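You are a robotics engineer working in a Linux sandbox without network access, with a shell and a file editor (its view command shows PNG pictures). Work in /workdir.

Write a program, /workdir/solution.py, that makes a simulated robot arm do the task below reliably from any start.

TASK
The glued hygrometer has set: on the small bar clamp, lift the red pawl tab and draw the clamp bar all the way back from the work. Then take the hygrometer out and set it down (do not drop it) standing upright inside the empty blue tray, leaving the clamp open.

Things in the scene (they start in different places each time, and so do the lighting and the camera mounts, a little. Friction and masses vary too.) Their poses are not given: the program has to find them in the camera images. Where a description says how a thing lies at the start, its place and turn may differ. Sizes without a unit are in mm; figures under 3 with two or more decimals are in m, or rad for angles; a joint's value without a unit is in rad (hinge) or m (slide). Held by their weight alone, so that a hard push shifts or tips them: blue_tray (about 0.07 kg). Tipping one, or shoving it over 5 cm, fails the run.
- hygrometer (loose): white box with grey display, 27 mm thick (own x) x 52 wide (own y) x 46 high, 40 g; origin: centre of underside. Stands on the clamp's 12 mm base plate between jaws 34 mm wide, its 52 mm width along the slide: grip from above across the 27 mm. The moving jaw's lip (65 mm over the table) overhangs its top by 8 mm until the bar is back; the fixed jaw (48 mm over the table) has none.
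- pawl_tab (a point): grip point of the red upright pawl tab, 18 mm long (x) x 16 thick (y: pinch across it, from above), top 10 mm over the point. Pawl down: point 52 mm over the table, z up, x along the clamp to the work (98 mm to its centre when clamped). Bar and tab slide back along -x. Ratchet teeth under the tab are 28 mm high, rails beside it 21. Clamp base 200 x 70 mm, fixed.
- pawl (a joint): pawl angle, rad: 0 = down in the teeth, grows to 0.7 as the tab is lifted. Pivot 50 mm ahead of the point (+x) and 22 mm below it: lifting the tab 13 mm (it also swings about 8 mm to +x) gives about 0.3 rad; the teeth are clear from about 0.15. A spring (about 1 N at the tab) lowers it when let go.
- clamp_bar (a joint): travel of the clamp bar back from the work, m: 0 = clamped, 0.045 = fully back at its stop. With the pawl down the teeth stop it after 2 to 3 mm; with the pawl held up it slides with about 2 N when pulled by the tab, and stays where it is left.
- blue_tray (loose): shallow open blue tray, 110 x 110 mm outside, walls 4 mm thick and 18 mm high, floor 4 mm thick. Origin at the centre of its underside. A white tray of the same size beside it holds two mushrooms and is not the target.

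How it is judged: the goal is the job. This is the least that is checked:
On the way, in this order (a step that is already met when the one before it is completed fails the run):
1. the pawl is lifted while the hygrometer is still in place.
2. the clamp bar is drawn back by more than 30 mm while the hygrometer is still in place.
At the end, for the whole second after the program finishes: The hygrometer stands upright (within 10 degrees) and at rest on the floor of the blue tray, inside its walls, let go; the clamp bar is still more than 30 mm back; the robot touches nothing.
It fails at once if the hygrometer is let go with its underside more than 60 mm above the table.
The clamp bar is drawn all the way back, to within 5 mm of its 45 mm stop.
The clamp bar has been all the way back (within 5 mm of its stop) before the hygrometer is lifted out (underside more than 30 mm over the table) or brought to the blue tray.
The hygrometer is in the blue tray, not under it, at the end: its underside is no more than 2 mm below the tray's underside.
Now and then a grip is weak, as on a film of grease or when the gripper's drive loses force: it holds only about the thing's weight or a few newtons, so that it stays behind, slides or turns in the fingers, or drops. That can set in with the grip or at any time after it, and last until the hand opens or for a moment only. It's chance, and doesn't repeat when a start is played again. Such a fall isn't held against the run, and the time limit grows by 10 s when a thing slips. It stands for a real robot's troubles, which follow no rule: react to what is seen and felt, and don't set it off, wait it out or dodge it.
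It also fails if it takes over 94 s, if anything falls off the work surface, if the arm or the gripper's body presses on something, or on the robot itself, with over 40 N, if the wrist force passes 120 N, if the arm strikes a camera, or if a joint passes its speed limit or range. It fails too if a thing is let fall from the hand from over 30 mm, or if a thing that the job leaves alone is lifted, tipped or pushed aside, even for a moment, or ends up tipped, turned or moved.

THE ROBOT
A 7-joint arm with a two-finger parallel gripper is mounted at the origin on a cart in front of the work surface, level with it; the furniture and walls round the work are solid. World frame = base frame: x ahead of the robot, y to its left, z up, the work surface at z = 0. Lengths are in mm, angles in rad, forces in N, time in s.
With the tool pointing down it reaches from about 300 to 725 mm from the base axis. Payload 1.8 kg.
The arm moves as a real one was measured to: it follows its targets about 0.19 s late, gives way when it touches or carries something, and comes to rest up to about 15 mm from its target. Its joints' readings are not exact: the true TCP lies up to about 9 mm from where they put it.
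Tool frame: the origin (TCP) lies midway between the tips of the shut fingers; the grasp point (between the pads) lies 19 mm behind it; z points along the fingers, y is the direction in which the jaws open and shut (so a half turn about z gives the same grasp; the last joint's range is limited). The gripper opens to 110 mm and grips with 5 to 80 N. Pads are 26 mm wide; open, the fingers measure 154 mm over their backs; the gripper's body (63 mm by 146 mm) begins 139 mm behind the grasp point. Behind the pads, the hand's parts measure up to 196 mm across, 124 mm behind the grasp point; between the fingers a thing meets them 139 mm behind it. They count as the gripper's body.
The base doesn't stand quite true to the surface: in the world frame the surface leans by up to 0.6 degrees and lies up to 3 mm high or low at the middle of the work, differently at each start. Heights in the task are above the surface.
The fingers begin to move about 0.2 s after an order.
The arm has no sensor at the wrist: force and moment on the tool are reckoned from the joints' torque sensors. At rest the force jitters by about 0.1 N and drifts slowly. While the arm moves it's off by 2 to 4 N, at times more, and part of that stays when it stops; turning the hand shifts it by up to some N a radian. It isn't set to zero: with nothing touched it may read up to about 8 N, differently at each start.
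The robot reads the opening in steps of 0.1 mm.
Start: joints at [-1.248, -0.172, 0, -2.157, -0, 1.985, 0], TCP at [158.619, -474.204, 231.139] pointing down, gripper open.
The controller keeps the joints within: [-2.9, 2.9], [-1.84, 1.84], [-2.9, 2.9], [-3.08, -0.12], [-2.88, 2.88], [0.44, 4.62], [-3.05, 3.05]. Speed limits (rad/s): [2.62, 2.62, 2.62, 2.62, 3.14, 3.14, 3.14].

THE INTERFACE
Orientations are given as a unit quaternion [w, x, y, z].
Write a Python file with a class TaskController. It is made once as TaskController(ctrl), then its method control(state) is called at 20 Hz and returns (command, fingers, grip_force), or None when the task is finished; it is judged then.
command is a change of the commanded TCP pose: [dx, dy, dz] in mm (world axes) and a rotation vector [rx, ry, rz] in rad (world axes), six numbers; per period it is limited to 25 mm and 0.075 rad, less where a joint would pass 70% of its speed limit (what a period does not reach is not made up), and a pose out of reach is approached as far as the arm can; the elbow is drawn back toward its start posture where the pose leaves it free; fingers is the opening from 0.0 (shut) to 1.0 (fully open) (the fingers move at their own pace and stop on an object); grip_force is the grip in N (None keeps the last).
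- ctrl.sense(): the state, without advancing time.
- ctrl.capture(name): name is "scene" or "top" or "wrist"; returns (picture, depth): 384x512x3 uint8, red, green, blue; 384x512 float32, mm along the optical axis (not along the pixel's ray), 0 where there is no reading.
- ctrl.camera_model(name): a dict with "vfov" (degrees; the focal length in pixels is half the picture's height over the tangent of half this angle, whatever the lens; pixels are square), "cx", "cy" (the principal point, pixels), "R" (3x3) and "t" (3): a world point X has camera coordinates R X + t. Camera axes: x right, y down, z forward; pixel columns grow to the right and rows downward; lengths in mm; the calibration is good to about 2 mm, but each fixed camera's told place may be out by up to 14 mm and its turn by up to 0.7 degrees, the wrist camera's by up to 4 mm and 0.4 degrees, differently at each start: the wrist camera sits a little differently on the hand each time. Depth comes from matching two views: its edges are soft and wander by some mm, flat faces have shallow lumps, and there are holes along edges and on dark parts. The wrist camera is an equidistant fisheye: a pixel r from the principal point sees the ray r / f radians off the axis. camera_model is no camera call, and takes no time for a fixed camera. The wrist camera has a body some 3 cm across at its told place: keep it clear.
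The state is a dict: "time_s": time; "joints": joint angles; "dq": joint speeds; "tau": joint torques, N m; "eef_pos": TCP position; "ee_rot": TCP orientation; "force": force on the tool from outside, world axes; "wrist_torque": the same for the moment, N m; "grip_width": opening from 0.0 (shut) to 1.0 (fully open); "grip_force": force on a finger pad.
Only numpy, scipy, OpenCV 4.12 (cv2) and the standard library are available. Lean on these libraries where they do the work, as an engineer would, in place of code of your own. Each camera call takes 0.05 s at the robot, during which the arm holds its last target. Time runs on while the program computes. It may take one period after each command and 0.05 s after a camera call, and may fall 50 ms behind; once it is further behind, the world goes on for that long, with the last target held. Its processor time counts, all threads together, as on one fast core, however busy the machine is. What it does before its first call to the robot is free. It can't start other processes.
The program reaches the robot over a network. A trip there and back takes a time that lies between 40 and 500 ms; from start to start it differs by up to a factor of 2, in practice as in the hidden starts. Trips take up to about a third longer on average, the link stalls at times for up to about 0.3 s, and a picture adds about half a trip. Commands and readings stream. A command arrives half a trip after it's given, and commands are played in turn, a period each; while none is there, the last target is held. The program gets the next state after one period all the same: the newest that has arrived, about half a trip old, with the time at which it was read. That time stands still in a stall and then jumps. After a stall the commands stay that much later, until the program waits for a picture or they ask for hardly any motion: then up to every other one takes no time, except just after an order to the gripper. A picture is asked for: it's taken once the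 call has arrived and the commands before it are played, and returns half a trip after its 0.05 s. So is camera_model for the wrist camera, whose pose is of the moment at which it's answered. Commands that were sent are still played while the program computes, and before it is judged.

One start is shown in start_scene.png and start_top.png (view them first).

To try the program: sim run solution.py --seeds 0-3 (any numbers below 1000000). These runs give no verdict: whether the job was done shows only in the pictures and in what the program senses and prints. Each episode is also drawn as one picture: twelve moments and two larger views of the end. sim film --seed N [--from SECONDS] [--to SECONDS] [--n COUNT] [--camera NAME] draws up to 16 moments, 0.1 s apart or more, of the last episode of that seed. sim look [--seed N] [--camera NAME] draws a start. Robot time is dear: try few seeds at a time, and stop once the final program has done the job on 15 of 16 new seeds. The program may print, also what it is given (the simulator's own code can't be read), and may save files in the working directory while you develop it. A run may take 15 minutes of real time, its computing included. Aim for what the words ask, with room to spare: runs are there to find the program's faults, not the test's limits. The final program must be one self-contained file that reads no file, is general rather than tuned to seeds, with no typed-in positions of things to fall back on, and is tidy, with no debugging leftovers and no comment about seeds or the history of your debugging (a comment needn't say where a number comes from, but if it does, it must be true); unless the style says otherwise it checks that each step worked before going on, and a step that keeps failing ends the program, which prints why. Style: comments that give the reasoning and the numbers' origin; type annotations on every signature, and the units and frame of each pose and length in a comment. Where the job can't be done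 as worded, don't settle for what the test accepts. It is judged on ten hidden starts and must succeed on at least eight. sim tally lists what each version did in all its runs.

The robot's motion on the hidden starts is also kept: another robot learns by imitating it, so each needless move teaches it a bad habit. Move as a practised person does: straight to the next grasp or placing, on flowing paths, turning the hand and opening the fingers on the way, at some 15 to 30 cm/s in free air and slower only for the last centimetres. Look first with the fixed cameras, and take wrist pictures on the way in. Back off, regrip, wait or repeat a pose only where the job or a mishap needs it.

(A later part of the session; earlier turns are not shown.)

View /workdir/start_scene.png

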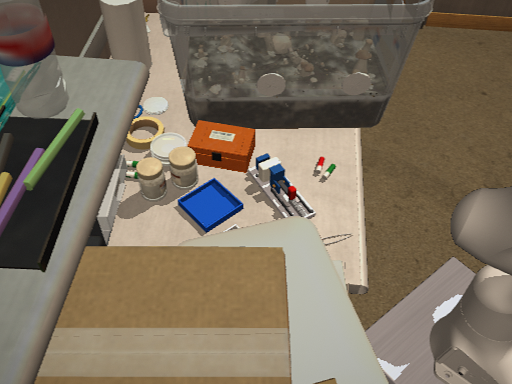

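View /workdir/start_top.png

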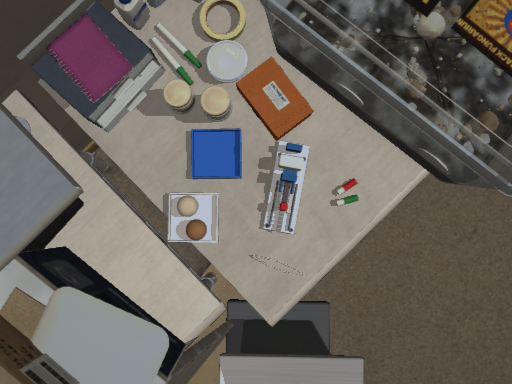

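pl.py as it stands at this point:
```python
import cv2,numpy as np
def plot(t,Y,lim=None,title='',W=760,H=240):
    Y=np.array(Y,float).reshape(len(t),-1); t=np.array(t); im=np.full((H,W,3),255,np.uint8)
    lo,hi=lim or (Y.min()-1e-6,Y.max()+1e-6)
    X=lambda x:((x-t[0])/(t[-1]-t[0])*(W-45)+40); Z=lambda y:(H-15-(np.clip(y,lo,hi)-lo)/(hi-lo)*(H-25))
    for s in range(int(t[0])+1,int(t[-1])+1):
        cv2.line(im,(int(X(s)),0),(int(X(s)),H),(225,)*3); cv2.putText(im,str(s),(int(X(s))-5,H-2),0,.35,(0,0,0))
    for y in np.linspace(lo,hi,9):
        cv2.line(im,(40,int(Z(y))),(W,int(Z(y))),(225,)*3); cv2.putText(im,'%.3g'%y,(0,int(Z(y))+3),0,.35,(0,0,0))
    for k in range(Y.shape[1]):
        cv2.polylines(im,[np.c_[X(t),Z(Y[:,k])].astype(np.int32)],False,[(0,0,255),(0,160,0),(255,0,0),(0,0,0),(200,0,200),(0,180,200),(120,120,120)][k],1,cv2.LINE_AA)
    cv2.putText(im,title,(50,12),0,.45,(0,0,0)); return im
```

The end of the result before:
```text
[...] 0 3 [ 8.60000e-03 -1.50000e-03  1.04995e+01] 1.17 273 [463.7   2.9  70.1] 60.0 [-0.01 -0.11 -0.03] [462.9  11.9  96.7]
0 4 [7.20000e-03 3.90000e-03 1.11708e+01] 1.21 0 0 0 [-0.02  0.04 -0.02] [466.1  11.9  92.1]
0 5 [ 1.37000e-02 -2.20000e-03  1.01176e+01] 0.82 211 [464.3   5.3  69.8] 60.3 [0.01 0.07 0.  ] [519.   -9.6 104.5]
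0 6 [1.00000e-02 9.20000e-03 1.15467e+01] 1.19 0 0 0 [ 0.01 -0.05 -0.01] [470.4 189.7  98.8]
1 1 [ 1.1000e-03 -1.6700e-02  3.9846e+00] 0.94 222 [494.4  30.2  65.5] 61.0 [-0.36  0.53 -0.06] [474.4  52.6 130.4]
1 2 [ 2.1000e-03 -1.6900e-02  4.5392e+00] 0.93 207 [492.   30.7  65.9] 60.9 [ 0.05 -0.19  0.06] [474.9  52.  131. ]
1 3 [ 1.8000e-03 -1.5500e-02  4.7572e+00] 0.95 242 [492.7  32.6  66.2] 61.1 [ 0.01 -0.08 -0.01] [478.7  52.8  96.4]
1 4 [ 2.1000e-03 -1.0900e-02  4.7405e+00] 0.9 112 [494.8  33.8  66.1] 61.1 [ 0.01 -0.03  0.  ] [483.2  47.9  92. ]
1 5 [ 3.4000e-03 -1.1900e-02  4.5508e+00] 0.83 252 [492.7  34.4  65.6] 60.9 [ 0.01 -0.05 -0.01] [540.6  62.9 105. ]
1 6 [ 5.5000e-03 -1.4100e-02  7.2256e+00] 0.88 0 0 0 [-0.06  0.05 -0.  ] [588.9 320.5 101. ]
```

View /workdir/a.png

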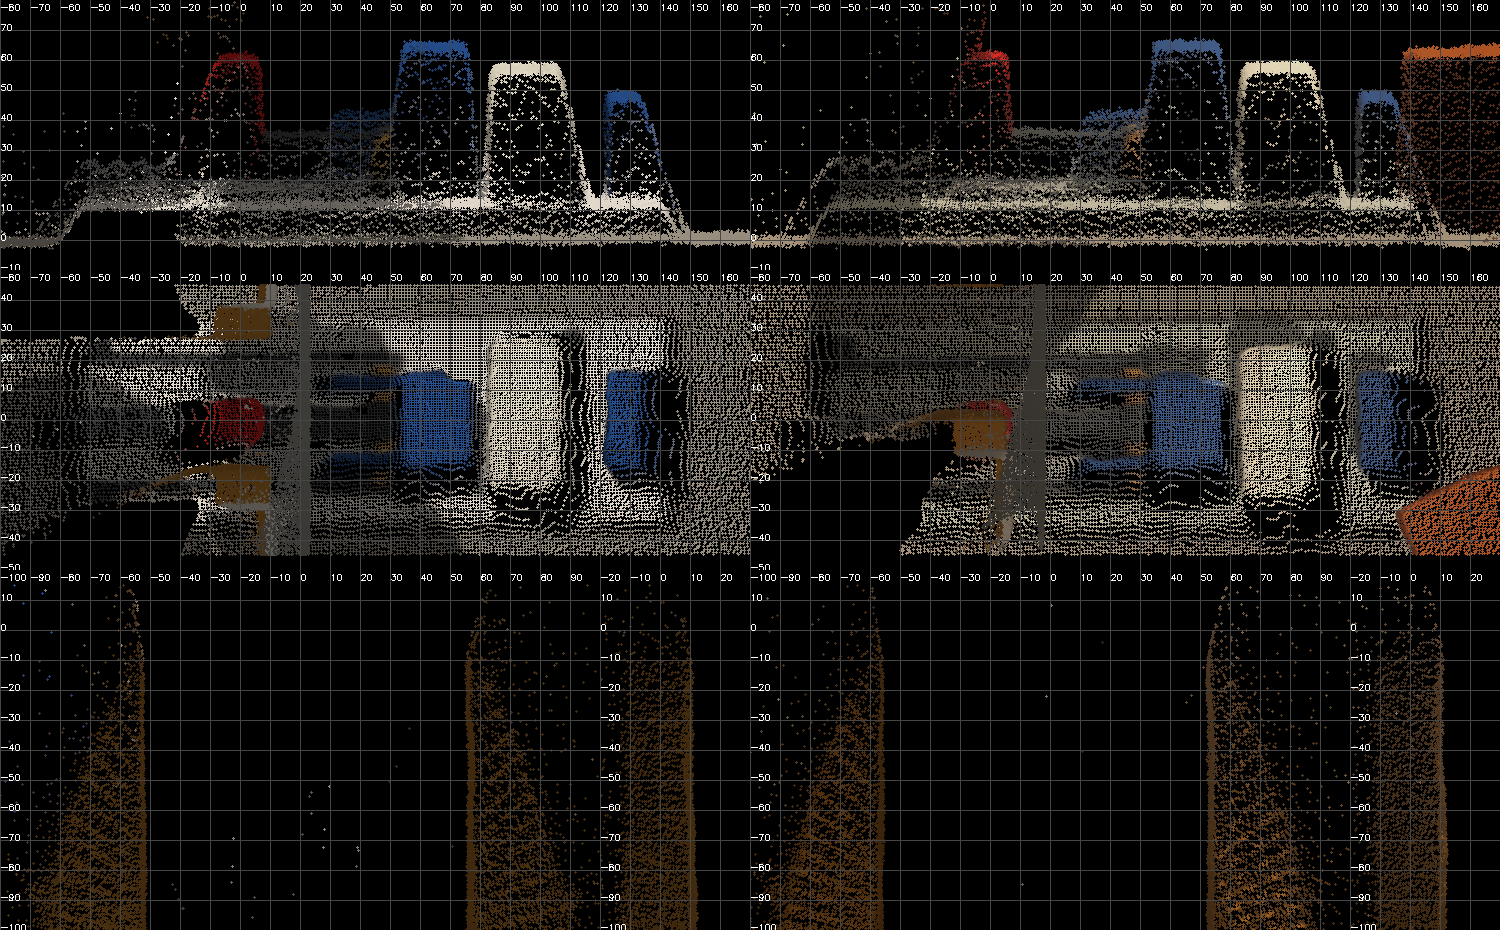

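```bash
cd /workdir; cat > solution.py <<'E'
"""Open the bar clamp, take the hygrometer out and stand it in the blue tray."""
from __future__ import annotations

from collections import deque
from dataclasses import dataclass
from itertools import permutations
from typing import Any, Callable, Generator, Optional

import cv2
import numpy as np
from scipy.spatial.transform import Rotation

Array = np.ndarray
Command = tuple[Array, float, float]
Steps = Generator[Command, None, Any]

PERIOD = 0.05
FULL_OPENING = 110.0
UP = np.array([0.0, 0.0, 1.0])

TAB_TOP, LIP_TOP, FIXED_JAW_TOP = 62.0, 65.0, 48.0
TAB_POINT, TAB_THICKNESS = 52.0, 16.0
PIVOT_AHEAD, PIVOT_HEIGHT = 50.0, 30.0
TAB_TO_WORK, BAR_TRAVEL, PLATE = 98.0, 45.0, 12.0
TAB_TO_LIP, TAB_TO_FIXED_JAW = 66.0, 129.0
THICK, WIDE, HIGH = 27.0, 52.0, 46.0
TRAY_SIZE, TRAY_WALL, TRAY_FLOOR = 110.0, 18.0, 4.0

LEAN = 0.25
PAWL_LIFT = 0.3
TAB_GRIP_HEIGHT = 39.0
GRIP_DEPTH = 27.0
TAB_FORCE, WORK_FORCE = 30.0, 25.0
FAST, MEDIUM, SLOW = 300.0, 150.0, 45.0


class Failure(Exception):
    """A step cannot be done; the message says why."""


def heading(yaw: float) -> Array:
    return np.array([np.cos(yaw), np.sin(yaw), 0.0])


def hand_rotation(yaw: float, lean: float) -> Rotation:
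    return Rotation.from_euler("ZYX", [yaw, -lean, np.pi])


def wrap(angle: float, period: float = 2 * np.pi) -> float:
    return (angle + period / 2) % period - period / 2


@dataclass
class Patch:
    centre: Array
    size: tuple[float, float]
    yaw: float
    height: float
    points: Array


def camera_rays(model: dict, shape: tuple[int, int], fisheye: bool) -> Array:
    focal = shape[0] / 2 / np.tan(np.radians(model["vfov"]) / 2)
    v, u = np.indices(shape)
    x, y = (u - model["cx"]) / focal, (v - model["cy"]) / focal
    angle = np.maximum(np.hypot(x, y), 1e-9)
    scale = np.tan(angle) / angle if fisheye else 1.0
    return np.dstack([x * scale, y * scale, np.ones(shape)]).astype(np.float32)


class View:
    def __init__(self, picture: Array, points: Array, valid: Array) -> None:
        self.points, self.valid = points, valid
        self.plane = self._fit_table()
        self.height = points[..., 2] - self.table(points)
        hue, self.saturation, self.value = cv2.split(cv2.cvtColor(picture, cv2.COLOR_RGB2HSV))
        self.red = ((hue < 6) | (hue > 172)) & (self.saturation > 140) & (self.value > 30)
        self.blue = (hue > 98) & (hue < 122) & (self.saturation > 115) & (self.value > 25)

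    def _fit_table(self) -> Array:
        p = self.points[::4, ::4][self.valid[::4, ::4]].astype(float)
        reach = np.hypot(p[:, 0], p[:, 1])
        p = p[(np.abs(p[:, 2]) < 35) & (reach > 300) & (reach < 725)]
        if len(p) < 200:
            raise Failure("the table is not in view")
        rows = np.c_[p[:, :2], np.ones(len(p))]
        plane = np.array([0.0, 0.0, np.median(p[:, 2])])
        for band in (8.0, 5.0, 3.0, 2.5, 2.0):
            near = np.abs(rows @ plane - p[:, 2]) < band
            plane = np.linalg.lstsq(rows[near], p[near, 2], rcond=None)[0]
        return plane

    def table(self, p: Array) -> Array:
        return p[..., 0] * self.plane[0] + p[..., 1] * self.plane[1] + self.plane[2]

    def on_table(self, p: Array) -> Array:
        return np.array([p[0], p[1], self.table(p)])

    def band(self, low: float, high: float) -> Array:
        return (self.height > low) & (self.height < high)

    def patches(self, mask: Array, least_pixels: int) -> list[Patch]:
        mask = mask & self.valid
        joined = cv2.morphologyEx(mask.astype(np.uint8), cv2.MORPH_CLOSE, np.ones((2, 2), np.uint8))
        count, labels, stats, _ = cv2.connectedComponentsWithStats(joined)
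        labels, points, heights = labels[mask], self.points[mask], self.height[mask]
        found = []
        for label in 1 + np.flatnonzero(stats[1:count, cv2.CC_STAT_AREA] >= least_pixels):
            own = labels == label
            if own.sum() < least_pixels:
                continue
            xy = np.ascontiguousarray(points[own, :2], np.float32)
            _, (a, b), degrees = cv2.minAreaRect(xy)
            yaw = np.radians(degrees) + (0.0 if a >= b else np.pi / 2)
            axes = np.array([heading(yaw)[:2], heading(yaw + np.pi / 2)[:2]])
            low, high = np.percentile(xy @ axes.T, [2, 98], axis=0)
            found.append(Patch(self.on_table((low + high) / 2 @ axes), tuple((high - low) / 0.96),
                               yaw, float(np.median(heights[own])), points[own]))
        return found


@dataclass
class Clamp:
    fixed_jaw: Array
    tab: Array
    yaw: float
    travel: float

    @property
    def work(self) -> Array:
        return self.fixed_jaw - (TAB_TO_FIXED_JAW - TAB_TO_WORK) * heading(self.yaw)


def clamp_in_overview(view: View) -> Optional[Clamp]:
    raised = view.band(25, 85)
    tabs = view.patches(view.red & raised, 15)
    jaws = [p for p in view.patches(view.blue & raised, 25) if p.size[0] < 80]
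    best, least = None, 30.0
    for tab in tabs:
        for lip, fixed in permutations(jaws, 2):
            span = fixed.centre - tab.centre
            yaw = float(np.arctan2(span[1], span[0]))
            misfit = (abs(np.linalg.norm(span) - TAB_TO_FIXED_JAW)
                      + np.linalg.norm(lip.centre - tab.centre - TAB_TO_LIP * heading(yaw)))
            if misfit < least:
                best, least = Clamp(fixed.centre, tab.centre, yaw, 0.0), misfit
    return best


def nearest(patches: list[Patch], where: Array, radius: float) -> Optional[Patch]:
    near = [(np.linalg.norm((p.centre - where)[:2]), i) for i, p in enumerate(patches)]
    return patches[min(near)[1]] if near and min(near)[0] < radius else None


def clamp_in_close_up(view: View, expected: Clamp) -> Optional[Clamp]:
    fixed = nearest([p for p in view.patches(view.blue & view.band(FIXED_JAW_TOP - 4, FIXED_JAW_TOP + 4), 60)
                     if 7 < p.size[1] < 18 and 26 < p.size[0] < 42], expected.fixed_jaw, 45)
    if fixed is None:
        return None
    behind = TAB_TO_FIXED_JAW - TAB_TO_LIP + BAR_TRAVEL / 2
    lip = nearest(view.patches(view.blue & view.band(LIP_TOP - 4, LIP_TOP + 6), 200),
                  fixed.centre - behind * heading(expected.yaw), 40)
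    if lip is None:
        return None
    span = fixed.centre - lip.centre
    travel = float(np.linalg.norm(span)) - (TAB_TO_FIXED_JAW - TAB_TO_LIP)
    tab = lip.centre - TAB_TO_LIP * span / np.linalg.norm(span)
    seen = nearest(view.patches(view.red & view.band(TAB_TOP - 5, TAB_TOP + 8), 80), tab, 15)
    if seen is not None:
        tab, span = seen.centre, fixed.centre - seen.centre
    return Clamp(fixed.centre, view.on_table(tab), float(np.arctan2(span[1], span[0])), travel)


def find_tray(view: View) -> Optional[Patch]:
    trays = [p for p in view.patches(view.blue & view.band(-10, TRAY_WALL + 12), 800)
             if abs(p.size[0] - TRAY_SIZE) < 18 and abs(p.size[1] - TRAY_SIZE) < 18]
    return max(trays, key=lambda p: len(p.points), default=None)


def find_upright(view: View, where: Array, radius: float, top: float) -> Optional[Patch]:
    pale = (view.saturation < 90) & view.band(top - 4, top + 4)
    faces = [p for p in view.patches(pale, 300) if abs(p.size[0] - WIDE) < 8 and abs(p.size[1] - THICK) < 6]
    return nearest(faces, where, radius)


@dataclass
class Leg:
    to: Array
    speed: float
    overlap: float = 0.0


def progress(t: float, duration: float, ramp: float) -> float:
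    def ramped(s: float) -> float:
        s = max(s, 0.0)
        return s - ramp / 2 if s > ramp else s / 2 - ramp / (2 * np.pi) * np.sin(np.pi * s / ramp)
    return (ramped(t) - ramped(t - duration + ramp)) / (duration - ramp)


class Arm:
    def __init__(self, state: dict) -> None:
        self.state = state
        self.commanded = np.array(state["eef_pos"], float)
        self.rotation = self.measured_rotation
        self.wanted = self.commanded.copy()
        self.trim = np.zeros(3)
        self.trail: deque[Array] = deque([self.wanted], maxlen=14)
        self.opening, self.grip = FULL_OPENING, TAB_FORCE

    @property
    def position(self) -> Array:
        return np.asarray(self.state["eef_pos"], float)

    @property
    def measured_rotation(self) -> Rotation:
        return Rotation.from_quat(np.roll(self.state["ee_rot"], -1))

    @property
    def force(self) -> Array:
        return np.asarray(self.state["force"], float)

    @property
    def width(self) -> float:
        return self.state["grip_width"] * FULL_OPENING

    def off_track(self) -> Array:
        trail = np.array(self.trail)
        starts, spans = trail[:-1], np.diff(trail, axis=0)
        if not len(spans):
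            return trail[0] - self.position
        share = np.einsum("ij,ij->i", self.position - starts, spans) / (np.einsum("ij,ij->i", spans, spans) + 1e-9)
        errors = starts + np.clip(share, 0, 1)[:, None] * spans - self.position
        return errors[np.argmin(np.linalg.norm(errors, axis=1))]

    def step(self, position: Array, rotation: Rotation, correct: bool) -> Command:
        if correct:
            self.trim = np.clip(self.trim + 1.4 * PERIOD * np.clip(self.off_track(), -8, 8), -15, 15)
        self.wanted = np.array(position, float)
        self.trail.append(self.wanted)
        shift = self.wanted + self.trim - self.commanded
        turn = (rotation * self.rotation.inv()).as_rotvec()
        self.commanded, self.rotation = self.commanded + shift, rotation
        return np.r_[shift, turn], self.opening / FULL_OPENING, self.grip

    def start_from_here(self) -> None:
        self.wanted = self.position.copy()
        self.trim = self.commanded - self.wanted
        self.trail.clear()
        self.trail.append(self.wanted)

    def hold(self, seconds: float, until: Callable[[], bool] = lambda: False, correct: bool = False) -> Steps:
        for _ in range(round(seconds / PERIOD)):
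            if until():
                return True
            yield self.step(self.wanted, self.rotation, correct)
        return until()

    def move(self, legs: list[Leg], rotation: Optional[Rotation] = None, correct: bool = False,
             until: Callable[[], bool] = lambda: False) -> Steps:
        start, first_rotation, first_trim = self.wanted, self.rotation, self.trim
        turn = np.zeros(3) if rotation is None else (rotation * first_rotation.inv()).as_rotvec()
        strokes, corner, end = [], start, 0.0
        for leg in legs:
            length = float(np.linalg.norm(leg.to - corner))
            ramp = 0.25 + 0.3 * min(leg.speed, 2 * length) / FAST
            duration = max(length / leg.speed, ramp) + ramp
            begin = max(end - leg.overlap, 0.0)
            strokes.append((leg.to - corner, begin, duration, ramp))
            corner, end = leg.to, max(end, begin + duration)
        stretch = max(1.0, 1.4 * np.linalg.norm(turn) / 0.9 / end)
        count = int(np.ceil(end * stretch / PERIOD))
        for i in range(1, count + 1):
            if until():
                return True
            t = end * i / count
            position = start + sum(shift * progress(t - begin, duration, ramp) for shift, begin, duration, ramp in strokes)
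            share = progress(t, end, 0.28 * end)
            if not correct:
                self.trim = first_trim * (1 - share)
            yield self.step(position, Rotation.from_rotvec(turn * share) * first_rotation, correct)
        return False

    def arrive(self, tolerance: float) -> Steps:
        return (yield from self.hold(1.5, lambda: np.linalg.norm(self.position - self.wanted) < tolerance, True))

    def close(self, force: float) -> Steps:
        self.opening, self.grip = 0.0, force
        yield from self.hold(1.6, lambda: self.state["grip_force"] > 0.5 * force or self.width < 5)

    def release(self, opening: float) -> Steps:
        held = self.width
        self.opening = opening
        return (yield from self.hold(2.0, lambda: self.width > held + 3))


class TaskController:
    def __init__(self, ctrl: Any) -> None:
        self.ctrl = ctrl
        self.arm = Arm(ctrl.sense())
        self.steps = self.job()

    def control(self, state: dict) -> Optional[Command]:
        self.arm.state = state
        try:
            return next(self.steps, None)
        except Failure as reason:
            print(f"Stopped: {reason}")
            return None

    def note(self, *a: Any) -> None:
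        pass

    def overview(self) -> View:
        picture, depth = self.ctrl.capture("top")
        model = self.ctrl.camera_model("top")
        points = (camera_rays(model, depth.shape, False) * depth[..., None] - model["t"]) @ model["R"]
        return View(picture, points, depth > 0)

    def learn_wrist_camera(self) -> None:
        model = self.ctrl.camera_model("wrist")
        hand = self.arm.measured_rotation.as_matrix()
        self.wrist_rays = (camera_rays(model, (384, 512), True) @ (model["R"] @ hand)).astype(np.float32)
        self.wrist_place = (-model["t"] @ model["R"] - self.arm.position) @ hand
        self.wrist_centred = False

    def close_up(self) -> Steps:
        yield from self.arm.hold(0.1)
        picture, depth = self.ctrl.capture("wrist")
        self.arm.state = self.ctrl.sense()
        self.arm.start_from_here()
        in_hand = self.wrist_rays * depth[..., None] + self.wrist_place.astype(np.float32)
        if not self.wrist_centred:
            x, y, z = in_hand[depth > 0].T
            face = (np.abs(x) < 7) & (z > -80) & (z < -25) & (np.abs(np.abs(y) - self.arm.width / 2) < 7)
            if min((face & (y > 0)).sum(), (face & (y < 0)).sum()) > 50:
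                error = (np.median(y[face & (y > 0)]) + np.median(y[face & (y < 0)])) / 2
                self.note("centred", error, (face & (y > 0)).sum(), (face & (y < 0)).sum(), np.median(y[face & (y > 0)]))
                self.wrist_place[1] -= error
                in_hand[..., 1] -= error
            self.wrist_centred = True
        points = in_hand @ self.arm.measured_rotation.as_matrix().T.astype(np.float32) + self.arm.position.astype(np.float32)
        return View(picture, points, depth > 0)

    def job(self) -> Steps:
        arm = self.arm
        self.learn_wrist_camera()
        top = self.overview()
        rough, tray = clamp_in_overview(top), find_tray(top)
        self.note("top", rough, tray.centre, tray.size)
        axis = heading(rough.yaw)
        over = np.r_[(rough.tab - 22 * axis)[:2], 115.0]
        yield from arm.move([Leg(over, FAST)], hand_rotation(rough.yaw, LEAN))
        clamp = clamp_in_close_up((yield from self.close_up()), rough)
        self.note("clamp", clamp)
        tray_at = tray.centre + clamp.fixed_jaw - rough.fixed_jaw
        axis = heading(clamp.yaw)
        grip = clamp.tab + TAB_GRIP_HEIGHT * UP + 3 * axis
        arm.opening = 46.0
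        yield from arm.move([Leg(grip + 30 * UP - 6 * axis, MEDIUM), Leg(grip, 60, 0.45)], hand_rotation(clamp.yaw, LEAN), True)
        yield from arm.arrive(3.0)
        self.note("at tab", arm.position - grip)
        yield from arm.close(TAB_FORCE)
        self.note("closed", arm.width, arm.position - grip)
        pivot = clamp.tab + PIVOT_AHEAD * axis + PIVOT_HEIGHT * UP
        side = np.cross(UP, axis)
        first = arm.rotation
        for i in range(1, 41):
            t = i * PERIOD
            swing = Rotation.from_rotvec(side * PAWL_LIFT * progress(t, 0.9, 0.4))
            back = (BAR_TRAVEL + 8) * progress(t - 0.8, 1.2, 0.4)
            yield arm.step(pivot + swing.apply(grip - pivot) - back * axis, swing * first, False)
        yield from arm.hold(0.7)
        self.note("drawn", (arm.position - grip) @ axis, (arm.position - grip)[2], arm.width)
        yield from arm.release(80.0)
        arm.start_from_here()
        over = clamp.work + 95 * UP - 15 * axis
        yield from arm.move([Leg(np.r_[arm.wanted[:2], over[2]], MEDIUM), Leg(over, 220, 0.45)], hand_rotation(clamp.yaw, LEAN))
        view = yield from self.close_up()
        now = clamp_in_close_up(view, clamp)
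        work = find_upright(view, clamp.work, 25, PLATE + HIGH)
        self.note("clamp", now, work.centre, work.size, work.yaw, work.height)
        if now.travel < 40:
            raise Failure("bar")
        yaw = clamp.yaw + wrap(work.yaw - clamp.yaw, np.pi / 2)
        grip = work.centre + (work.height - GRIP_DEPTH) * UP + 3 * axis
        yield from arm.move([Leg(grip + 30 * UP - 4 * axis, MEDIUM), Leg(grip, 60, 0.45)], hand_rotation(yaw, LEAN), True)
        yield from arm.arrive(3.0)
        self.note("at work", arm.position - grip)
        yield from arm.close(WORK_FORCE)
        self.note("closed", arm.width, arm.position - grip)
        over = tray_at + 80 * UP
        yield from arm.move([Leg(np.r_[grip[:2], over[2] + 10], MEDIUM), Leg(over, 250, 0.4)])
        view = yield from self.close_up()
        tray = find_tray(view)
        work = find_upright(view, arm.position, 25, arm.position[2] - view.table(arm.position) + GRIP_DEPTH)
        self.note("tray", tray_at, tray and (tray.centre, tray.size), work and (work.centre - arm.position, work.size, work.height))
        down = arm.position - (work.height - HIGH - TRAY_FLOOR) * UP
        down[:2] += (tray_at - work.centre)[:2]
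        yield from arm.move([Leg(down + 15 * UP, MEDIUM), Leg(down - 3 * UP, SLOW, 0.35)], None, True)
        yield from arm.hold(0.7)
        self.note("down", arm.position - down)
        yield from arm.release(75.0)
        arm.start_from_here()
        yield from arm.move([Leg(arm.wanted + 65 * UP - 15 * axis, MEDIUM)])
        view = yield from self.close_up()
        tray = find_tray(view)
        work = find_upright(view, arm.position, 45, TRAY_FLOOR + HIGH)
        self.note("end", tray and (tray.centre, tray.size), work and (work.centre, work.size, work.height))
E
cat > mk.py <<'E'
import sys
src=open('solution.py').read()
open('dev.py','w').write(src+'\n'+open('tail.py').read()+'\n'+(open(sys.argv[1]).read() if len(sys.argv)>1 else ''))
E
cat > tail.py <<'E'
import pickle as _pk, os as _os, traceback as _tb
np.set_printoptions(precision=1,suppress=True,linewidth=200,legacy='1.25')
_Base=TaskController
class _Spy:
    def __init__(s,c): s.c=c; s.pics=[]; s.models={}
    def sense(s): return s.c.sense()
    def camera_model(s,n): m=s.c.camera_model(n); s.models[n]=m; return m
    def capture(s,n):
        r=s.c.capture(n); s.pics.append((n,r,s.c.sense())); return r
class TaskController(_Base):
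    def __init__(s,c):
        s.log=[]; super().__init__(_Spy(c))
    def note(s,*a): print('%.2f'%s.arm.state['time_s'],*a)
    def control(s,st):
        try: r=super().control(st)
        except Exception: print(_tb.format_exc()); r=None
        s.log.append((st,s.arm.commanded.copy(),s.arm.wanted.copy(),s.arm.rotation.as_quat(),s.arm.opening))
        if r is None:
            _pk.dump((s.log,s.ctrl.pics,s.ctrl.models,getattr(s,'wrist_place',None)),open(f'/workdir/d/r{_os.getpid()}.pkl','wb')); print('log',_os.getpid())
        return r
E
cat > show.py <<'E'
import sys,pickle,cv2,numpy as np
from pl import plot
cols=[];rows=[]
for f in sys.argv[1:]:
    log,pics,_,_=pickle.load(open(f'd/r{f}.pkl','rb'))
    t=np.array([l[0]['time_s'] for l in log]); p=np.array([l[0]['eef_pos'] for l in log]); c=np.array([l[1] for l in log]); w=np.array([l[2] for l in log])
    v=np.r_[0,np.linalg.norm(np.diff(p,axis=0),axis=1)/np.maximum(np.diff(t),.02)]
    cols.append(np.vstack([plot(t,p-w,(-16,16),'meas-wanted'),plot(t,c-w,(-16,16),'trim',H=160),plot(t,[l[0]['force'] for l in log],None,'force'),
    plot(t,np.c_[p[:,2],w[:,2],v/3],(0,120),'z, speed/3'),
    plot(t,[(l[0]['grip_width']*110,l[4],l[0]['grip_force']) for l in log],H=180)]))
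    ims=[q[1][0][40:340,100:420,::-1] for q in pics if q[0]=='wrist'][:10]
    ims+=[ims[0]*0]*(-len(ims)%5)
    rows+=[np.hstack(ims[i:i+5]) for i in range(0,len(ims),5)]
cv2.imwrite('b.png',np.hstack(cols)); cv2.imwrite('a.png',np.vstack(rows))
E
cat > t.py <<'E'
import pickle,glob,numpy as np,time
from solution import *
np.set_printoptions(precision=1,suppress=True)
for f in sorted(glob.glob('d/g*.pkl')):
    (im,d),m=pickle.load(open(f,'rb'))['top']; t=time.time()
    v=View(im,(camera_rays(m,d.shape,False)*d[...,None]-m['t'])@m['R'],d>0); tr=find_tray(v)
    print(clamp_in_overview(v),tr and (tr.centre,np.array(tr.size)),time.time()-t)
E
python3 t.py && python3 mk.py && sim run dev.py --seeds 0-1
```

```text
Clamp(fixed_jaw=array([571.5, -54.6,  13. ]), tab=array([453. ,   3.9,  14.2]), yaw=-0.4582576580320006, travel=0.0) (array([464.9, 214.9,  17.3]), array([105.7, 105. ])) 0.02707958221435547
Clamp(fixed_jaw=array([602.6,  83.1,  -0.9]), tab=array([476.6,  48.9,  -0.2]), yaw=0.26538191814248935, travel=0.0) (array([586. , 317.9,   2.8]), array([107.8, 107.8])) 0.01760077476501465
Clamp(fixed_jaw=array([582.8, -44.2,   8.7]), tab=array([463.4,   7.6,   9.8]), yaw=-0.4094680189255496, travel=0.0) (array([467.3, 191.7,  12.2]), array([107.8, 107.4])) 0.012893438339233398
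Clamp(fixed_jaw=array([635. , -79.4,   0.5]), tab=array([504. , -99.2,  -0.5]), yaw=0.15046373073255945, travel=0.0) (array([453.6, 197.7,  -0.1]), array([106.8, 108.3])) 0.01014256477355957
Clamp(fixed_jaw=array([609.3, -86.1, -12.5]), tab=array([481.2, -55.7, -10.8]), yaw=-0.2334719722813098, travel=0.0) (array([596.6, 233.9, -10.6]), array([108.1, 107.5])) 0.013632535934448242
Clamp(fixed_jaw=array([624. ,  17.4, -10.9]), tab=array([493. ,  35.2,  -9.9]), yaw=-0.13507780632640792, travel=0.0) (array([454.9, 223.1,  -7.3]), array([104.7, 104.8])) 0.011400699615478516
seed 0: ran (12.37 s)
  peaks (forces smoothed over 0.04 s; joint_speed as a share of its limit): {'wrist_N': 4.76, 'joint_speed': 0.28}
  printed:
    0.00 top Clamp(fixed_jaw=array([582.4, -44.9,   8.9]), tab=array([463.7,   7.4,  10.1]), yaw=-0.4150736984247499, travel=0.0) [467.3 191.6  12.2] (107.82691603092101, 107.16090851886952)
    3.66 centred 2.3997345 715 355 56.980354
    3.66 clamp Clamp(fixed_jaw=array([581.3, -42. ,   9.1]), tab=array([461.5,   8.7,   8.1]), yaw=-0.3998887449920673, travel=-0.7739087933309108)
    5.21 at tab [-2.7  0.2 -1.2]
    5.86 closed 13.76941176470588 [1.4 1.  0.7]
    8.56 drawn -35.91422284900791 11.678973209630648 13.76941176470588
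    Traceback (most recent call last):
      File "/workdir/dev.py", line 424, in control
        try: r=super().control(st)
               ~~~~~~~~~~~~~~~^^^^
      File "/workdir/dev.py", line 305, in control
        return next(self.steps, None)
      File "/workdir/dev.py", line 381, in job
        self.note("clamp", now, work.centre, work.size, work.yaw, work.height)
                                ^^^^^^^^^^^
    AttributeError: 'NoneType' object has no attribute 'centre'
    
    log 1156
seed 1: ran (12.3 s)
  peaks (forces smoothed over 0.04 s; joint_speed as a share of its limit): {'wrist_N': 5.83, 'joint_speed': 0.31}
  printed:
    0.00 top Clamp(fixed_jaw=array([602.3,  84.5,  -1.7]), tab=array([477.2,  48. ,  -0.6]), yaw=0.28348851750008996, travel=0.0) [586.  317.9   1.8] (107.71980056620828, 107.86179818676622)
    3.68 centred -1.4802494 684 432 53.508175
    3.68 clamp Clamp(fixed_jaw=array([617.4,  67.9,   2.9]), tab=array([491.6,  32.4,   3.5]), yaw=0.2754553185202526, travel=0.011341600337686941)
    5.18 at tab [-2.6  0.4  0.3]
    5.84 closed 13.872941176470588 [0.5 0.6 0.2]
    8.54 drawn -35.297761896051036 12.45716380467335 13.872941176470588
    10.88 clamp Clamp(fixed_jaw=array([619.1,  66.8,   3.1]), tab=array([456.6,  20.6,   4.5]), yaw=0.2773028201637627, travel=39.92267036032379) [587.3  56.8   3.3] (46.5662013136045, 21.240376963827146) 1.8720946213281515 56.7153615190817
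    Stopped: bar
    log 1157
seed 0 drawn, picture: /workdir/pics/film_10_0.png
seed 1 drawn, picture: /workdir/pics/film_10_1.png
2 run
```

```bash
cd /workdir; python3 show.py 1156 1157
```

View /workdir/a.png

View /workdir/b.png

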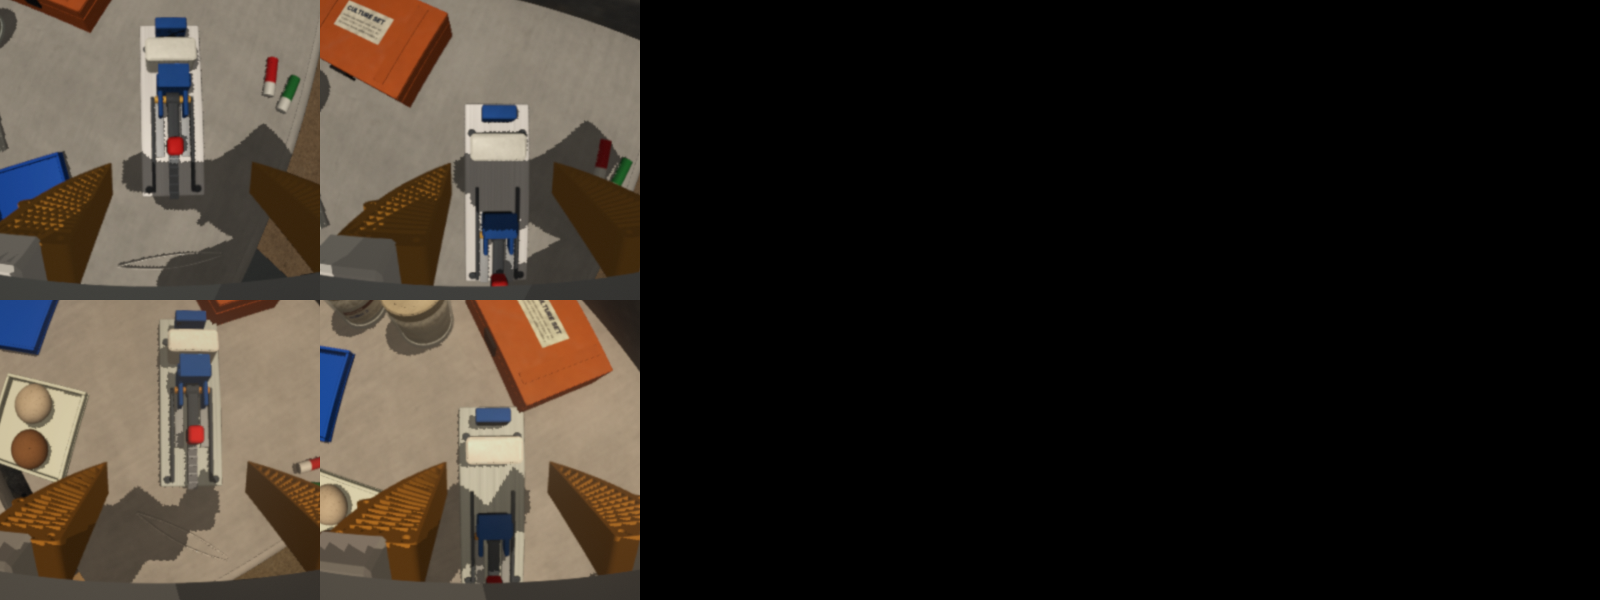

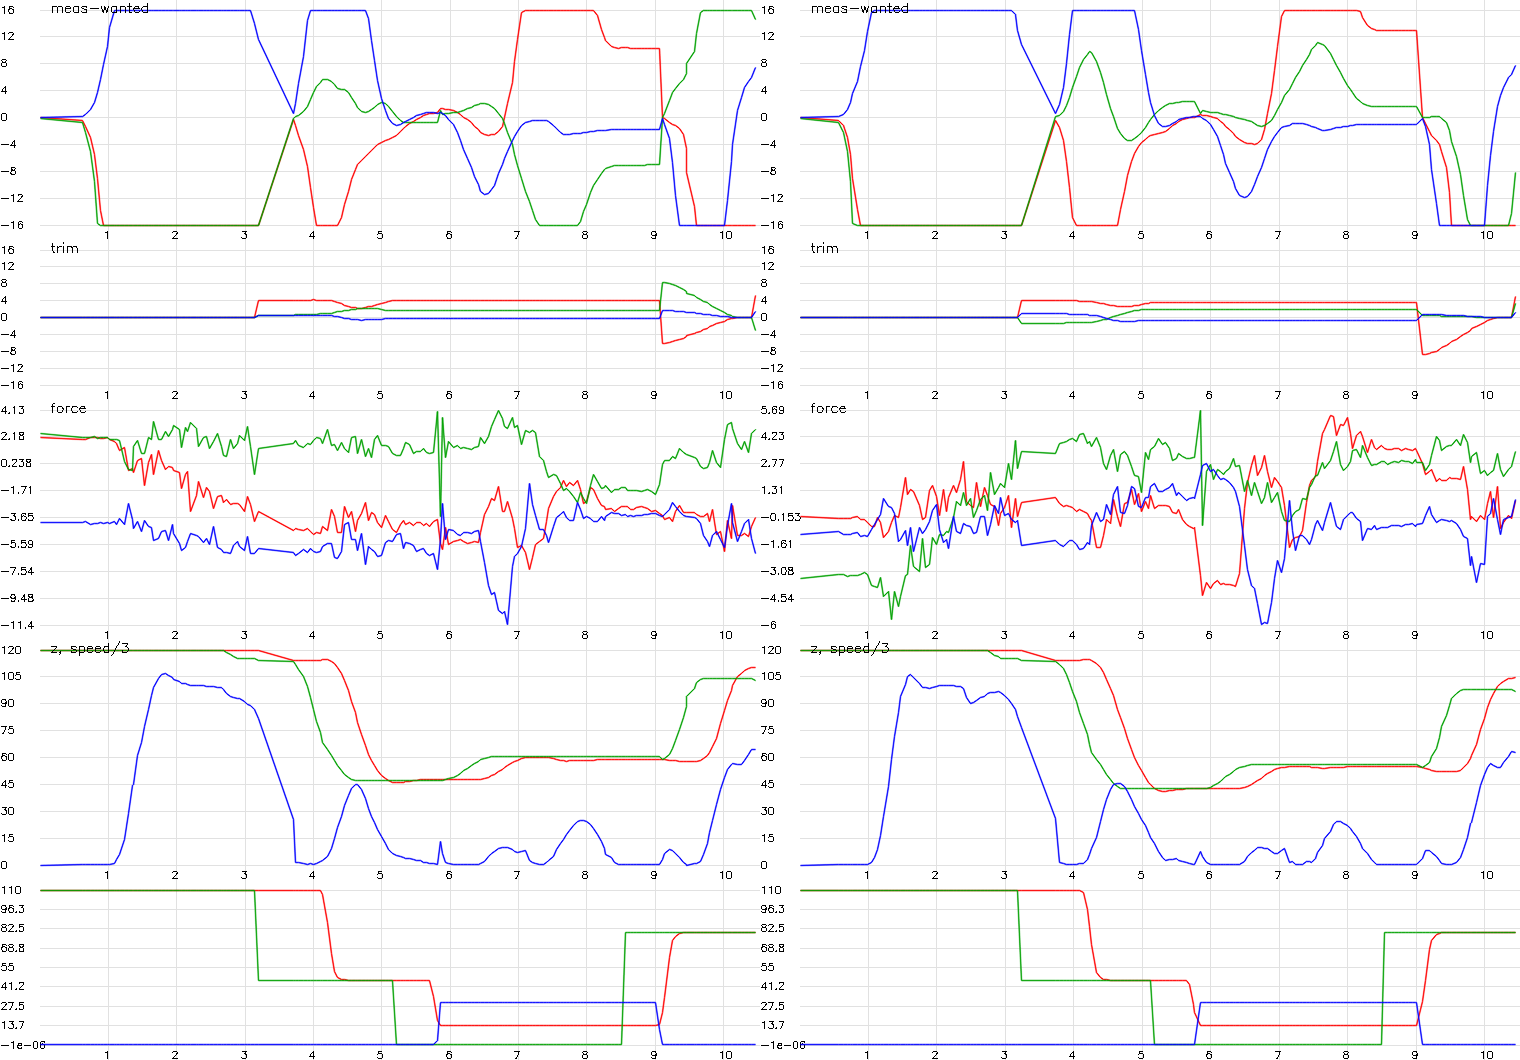

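```bash
cd /workdir; cat > rv.py <<'E'
import pickle,numpy as np,cv2
from solution import *
np.set_printoptions(precision=1,suppress=True,linewidth=200,legacy='1.25')
def views(f):
    log,pics,models,place=pickle.load(open(f'd/r{f}.pkl','rb')); m=models['wrist']
    q=lambda s:Rotation.from_quat(np.roll(s['ee_rot'],-1)).as_matrix()
    rays=camera_rays(m,(384,512),True)@(m['R']@q(log[0][0]))
    for n,(im,d),st in pics:
        if n=='wrist':
            v=View(im,((rays*d[...,None]+place)@q(st).T+st['eef_pos']).astype(np.float32),d>0); v.im=im; v.st=st; yield v
E
cat > t.py <<'E'
from rv import *
for f in (1156,1157):
    for v in views(f):
        for b in (4,7,10,14):
            print(f,b,[(p.centre,np.array(p.size),round(p.yaw,3),round(p.height,1)) for p in v.patches((v.saturation<90)&v.band(58-b,62),300) if p.size[0]<70 and 15<p.size[1]<35])
        print([(p.centre,np.array(p.size),round(p.height,1)) for p in v.patches(v.blue&v.band(61,71),200)],[(p.centre,np.array(p.size),round(p.height,1)) for p in v.patches(v.blue&v.band(44,52),60)])
E
python3 t.py
```

```text
1156 4 [(array([550.5, -26. ,   8.8]), array([46.5, 24.8]), 1.07, 56.8)]
1156 7 [(array([550.9, -25.7,   8.8]), array([47.4, 25.5]), 1.151, 56.7)]
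1156 10 [(array([551.1, -25.9,   8.8]), array([47.8, 26.1]), 1.151, 56.6)]
1156 14 [(array([551.1, -26.3,   8.8]), array([48.7, 26.3]), 1.151, 56.6)]
[(array([524.6, -16.5,   8.6]), array([27.7, 21.3]), 64.2)] [(array([581.3, -42. ,   9.1]), array([28.6, 11.5]), 47.1)]
1156 4 [(array([555. , -28.4,   9. ]), array([46.5, 20.9]), 1.188, 56.9)]
1156 7 [(array([554.8, -28.8,   9. ]), array([47.4, 22.6]), 1.179, 56.9)]
1156 10 [(array([694.3, 158.9,  10.1]), array([57.4, 31.4]), 2.281, 54.6), (array([554.8, -28.9,   9. ]), array([47.7, 22.8]), 1.174, 56.8)]
1156 14 [(array([694.6, 159.8,  10.1]), array([58.8, 33.6]), 2.281, 53.6), (array([554.9, -28.7,   9. ]), array([49.2, 23.1]), 1.178, 56.8)]
[(array([488. ,  -2.8,   7.9]), array([28.4, 19.8]), 64.3)] [(array([584. , -43.3,   9.5]), array([30.8, 11.6]), 47.4)]
1157 4 [(array([583.4,  58.5,   3.1]), array([47.1, 24.7]), 1.829, 56.6)]
1157 7 [(array([583.7,  58.5,   3.1]), array([47.6, 25.5]), 1.85, 56.5)]
1157 10 [(array([583.8,  58.5,   3.1]), array([48.6, 26.5]), 1.921, 56.5)]
1157 14 [(array([584.4,  58.6,   3.1]), array([49.6, 27.8]), 1.986, 56.4)]
[(array([556.7,  51.1,   3.2]), array([26.6, 20.1]), 64.2)] [(array([617.4,  67.9,   2.9]), array([29.8,  9.9]), 47.1)]
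1157 4 [(array([587.3,  56.8,   3.3]), array([46.6, 21.2]), 1.872, 56.7)]
1157 7 [(array([587.1,  56.6,   3.3]), array([47.4, 21.9]), 1.845, 56.7)]
1157 10 [(array([587.3,  56.7,   3.3]), array([47.8, 22.7]), 1.866, 56.6)]
1157 14 [(array([696.8, 160.6,   1.9]), array([61. , 31.1]), 2.235, 51.7), (array([587.2,  56.6,   3.3]), array([49.3, 23.7]), 1.84, 56.6)]
[(array([520.1,  38.7,   3.9]), array([28.2, 20.2]), 63.5)] [(array([619.1,  66.8,   3.1]), array([29.1,  9.9]), 47.4)]
```

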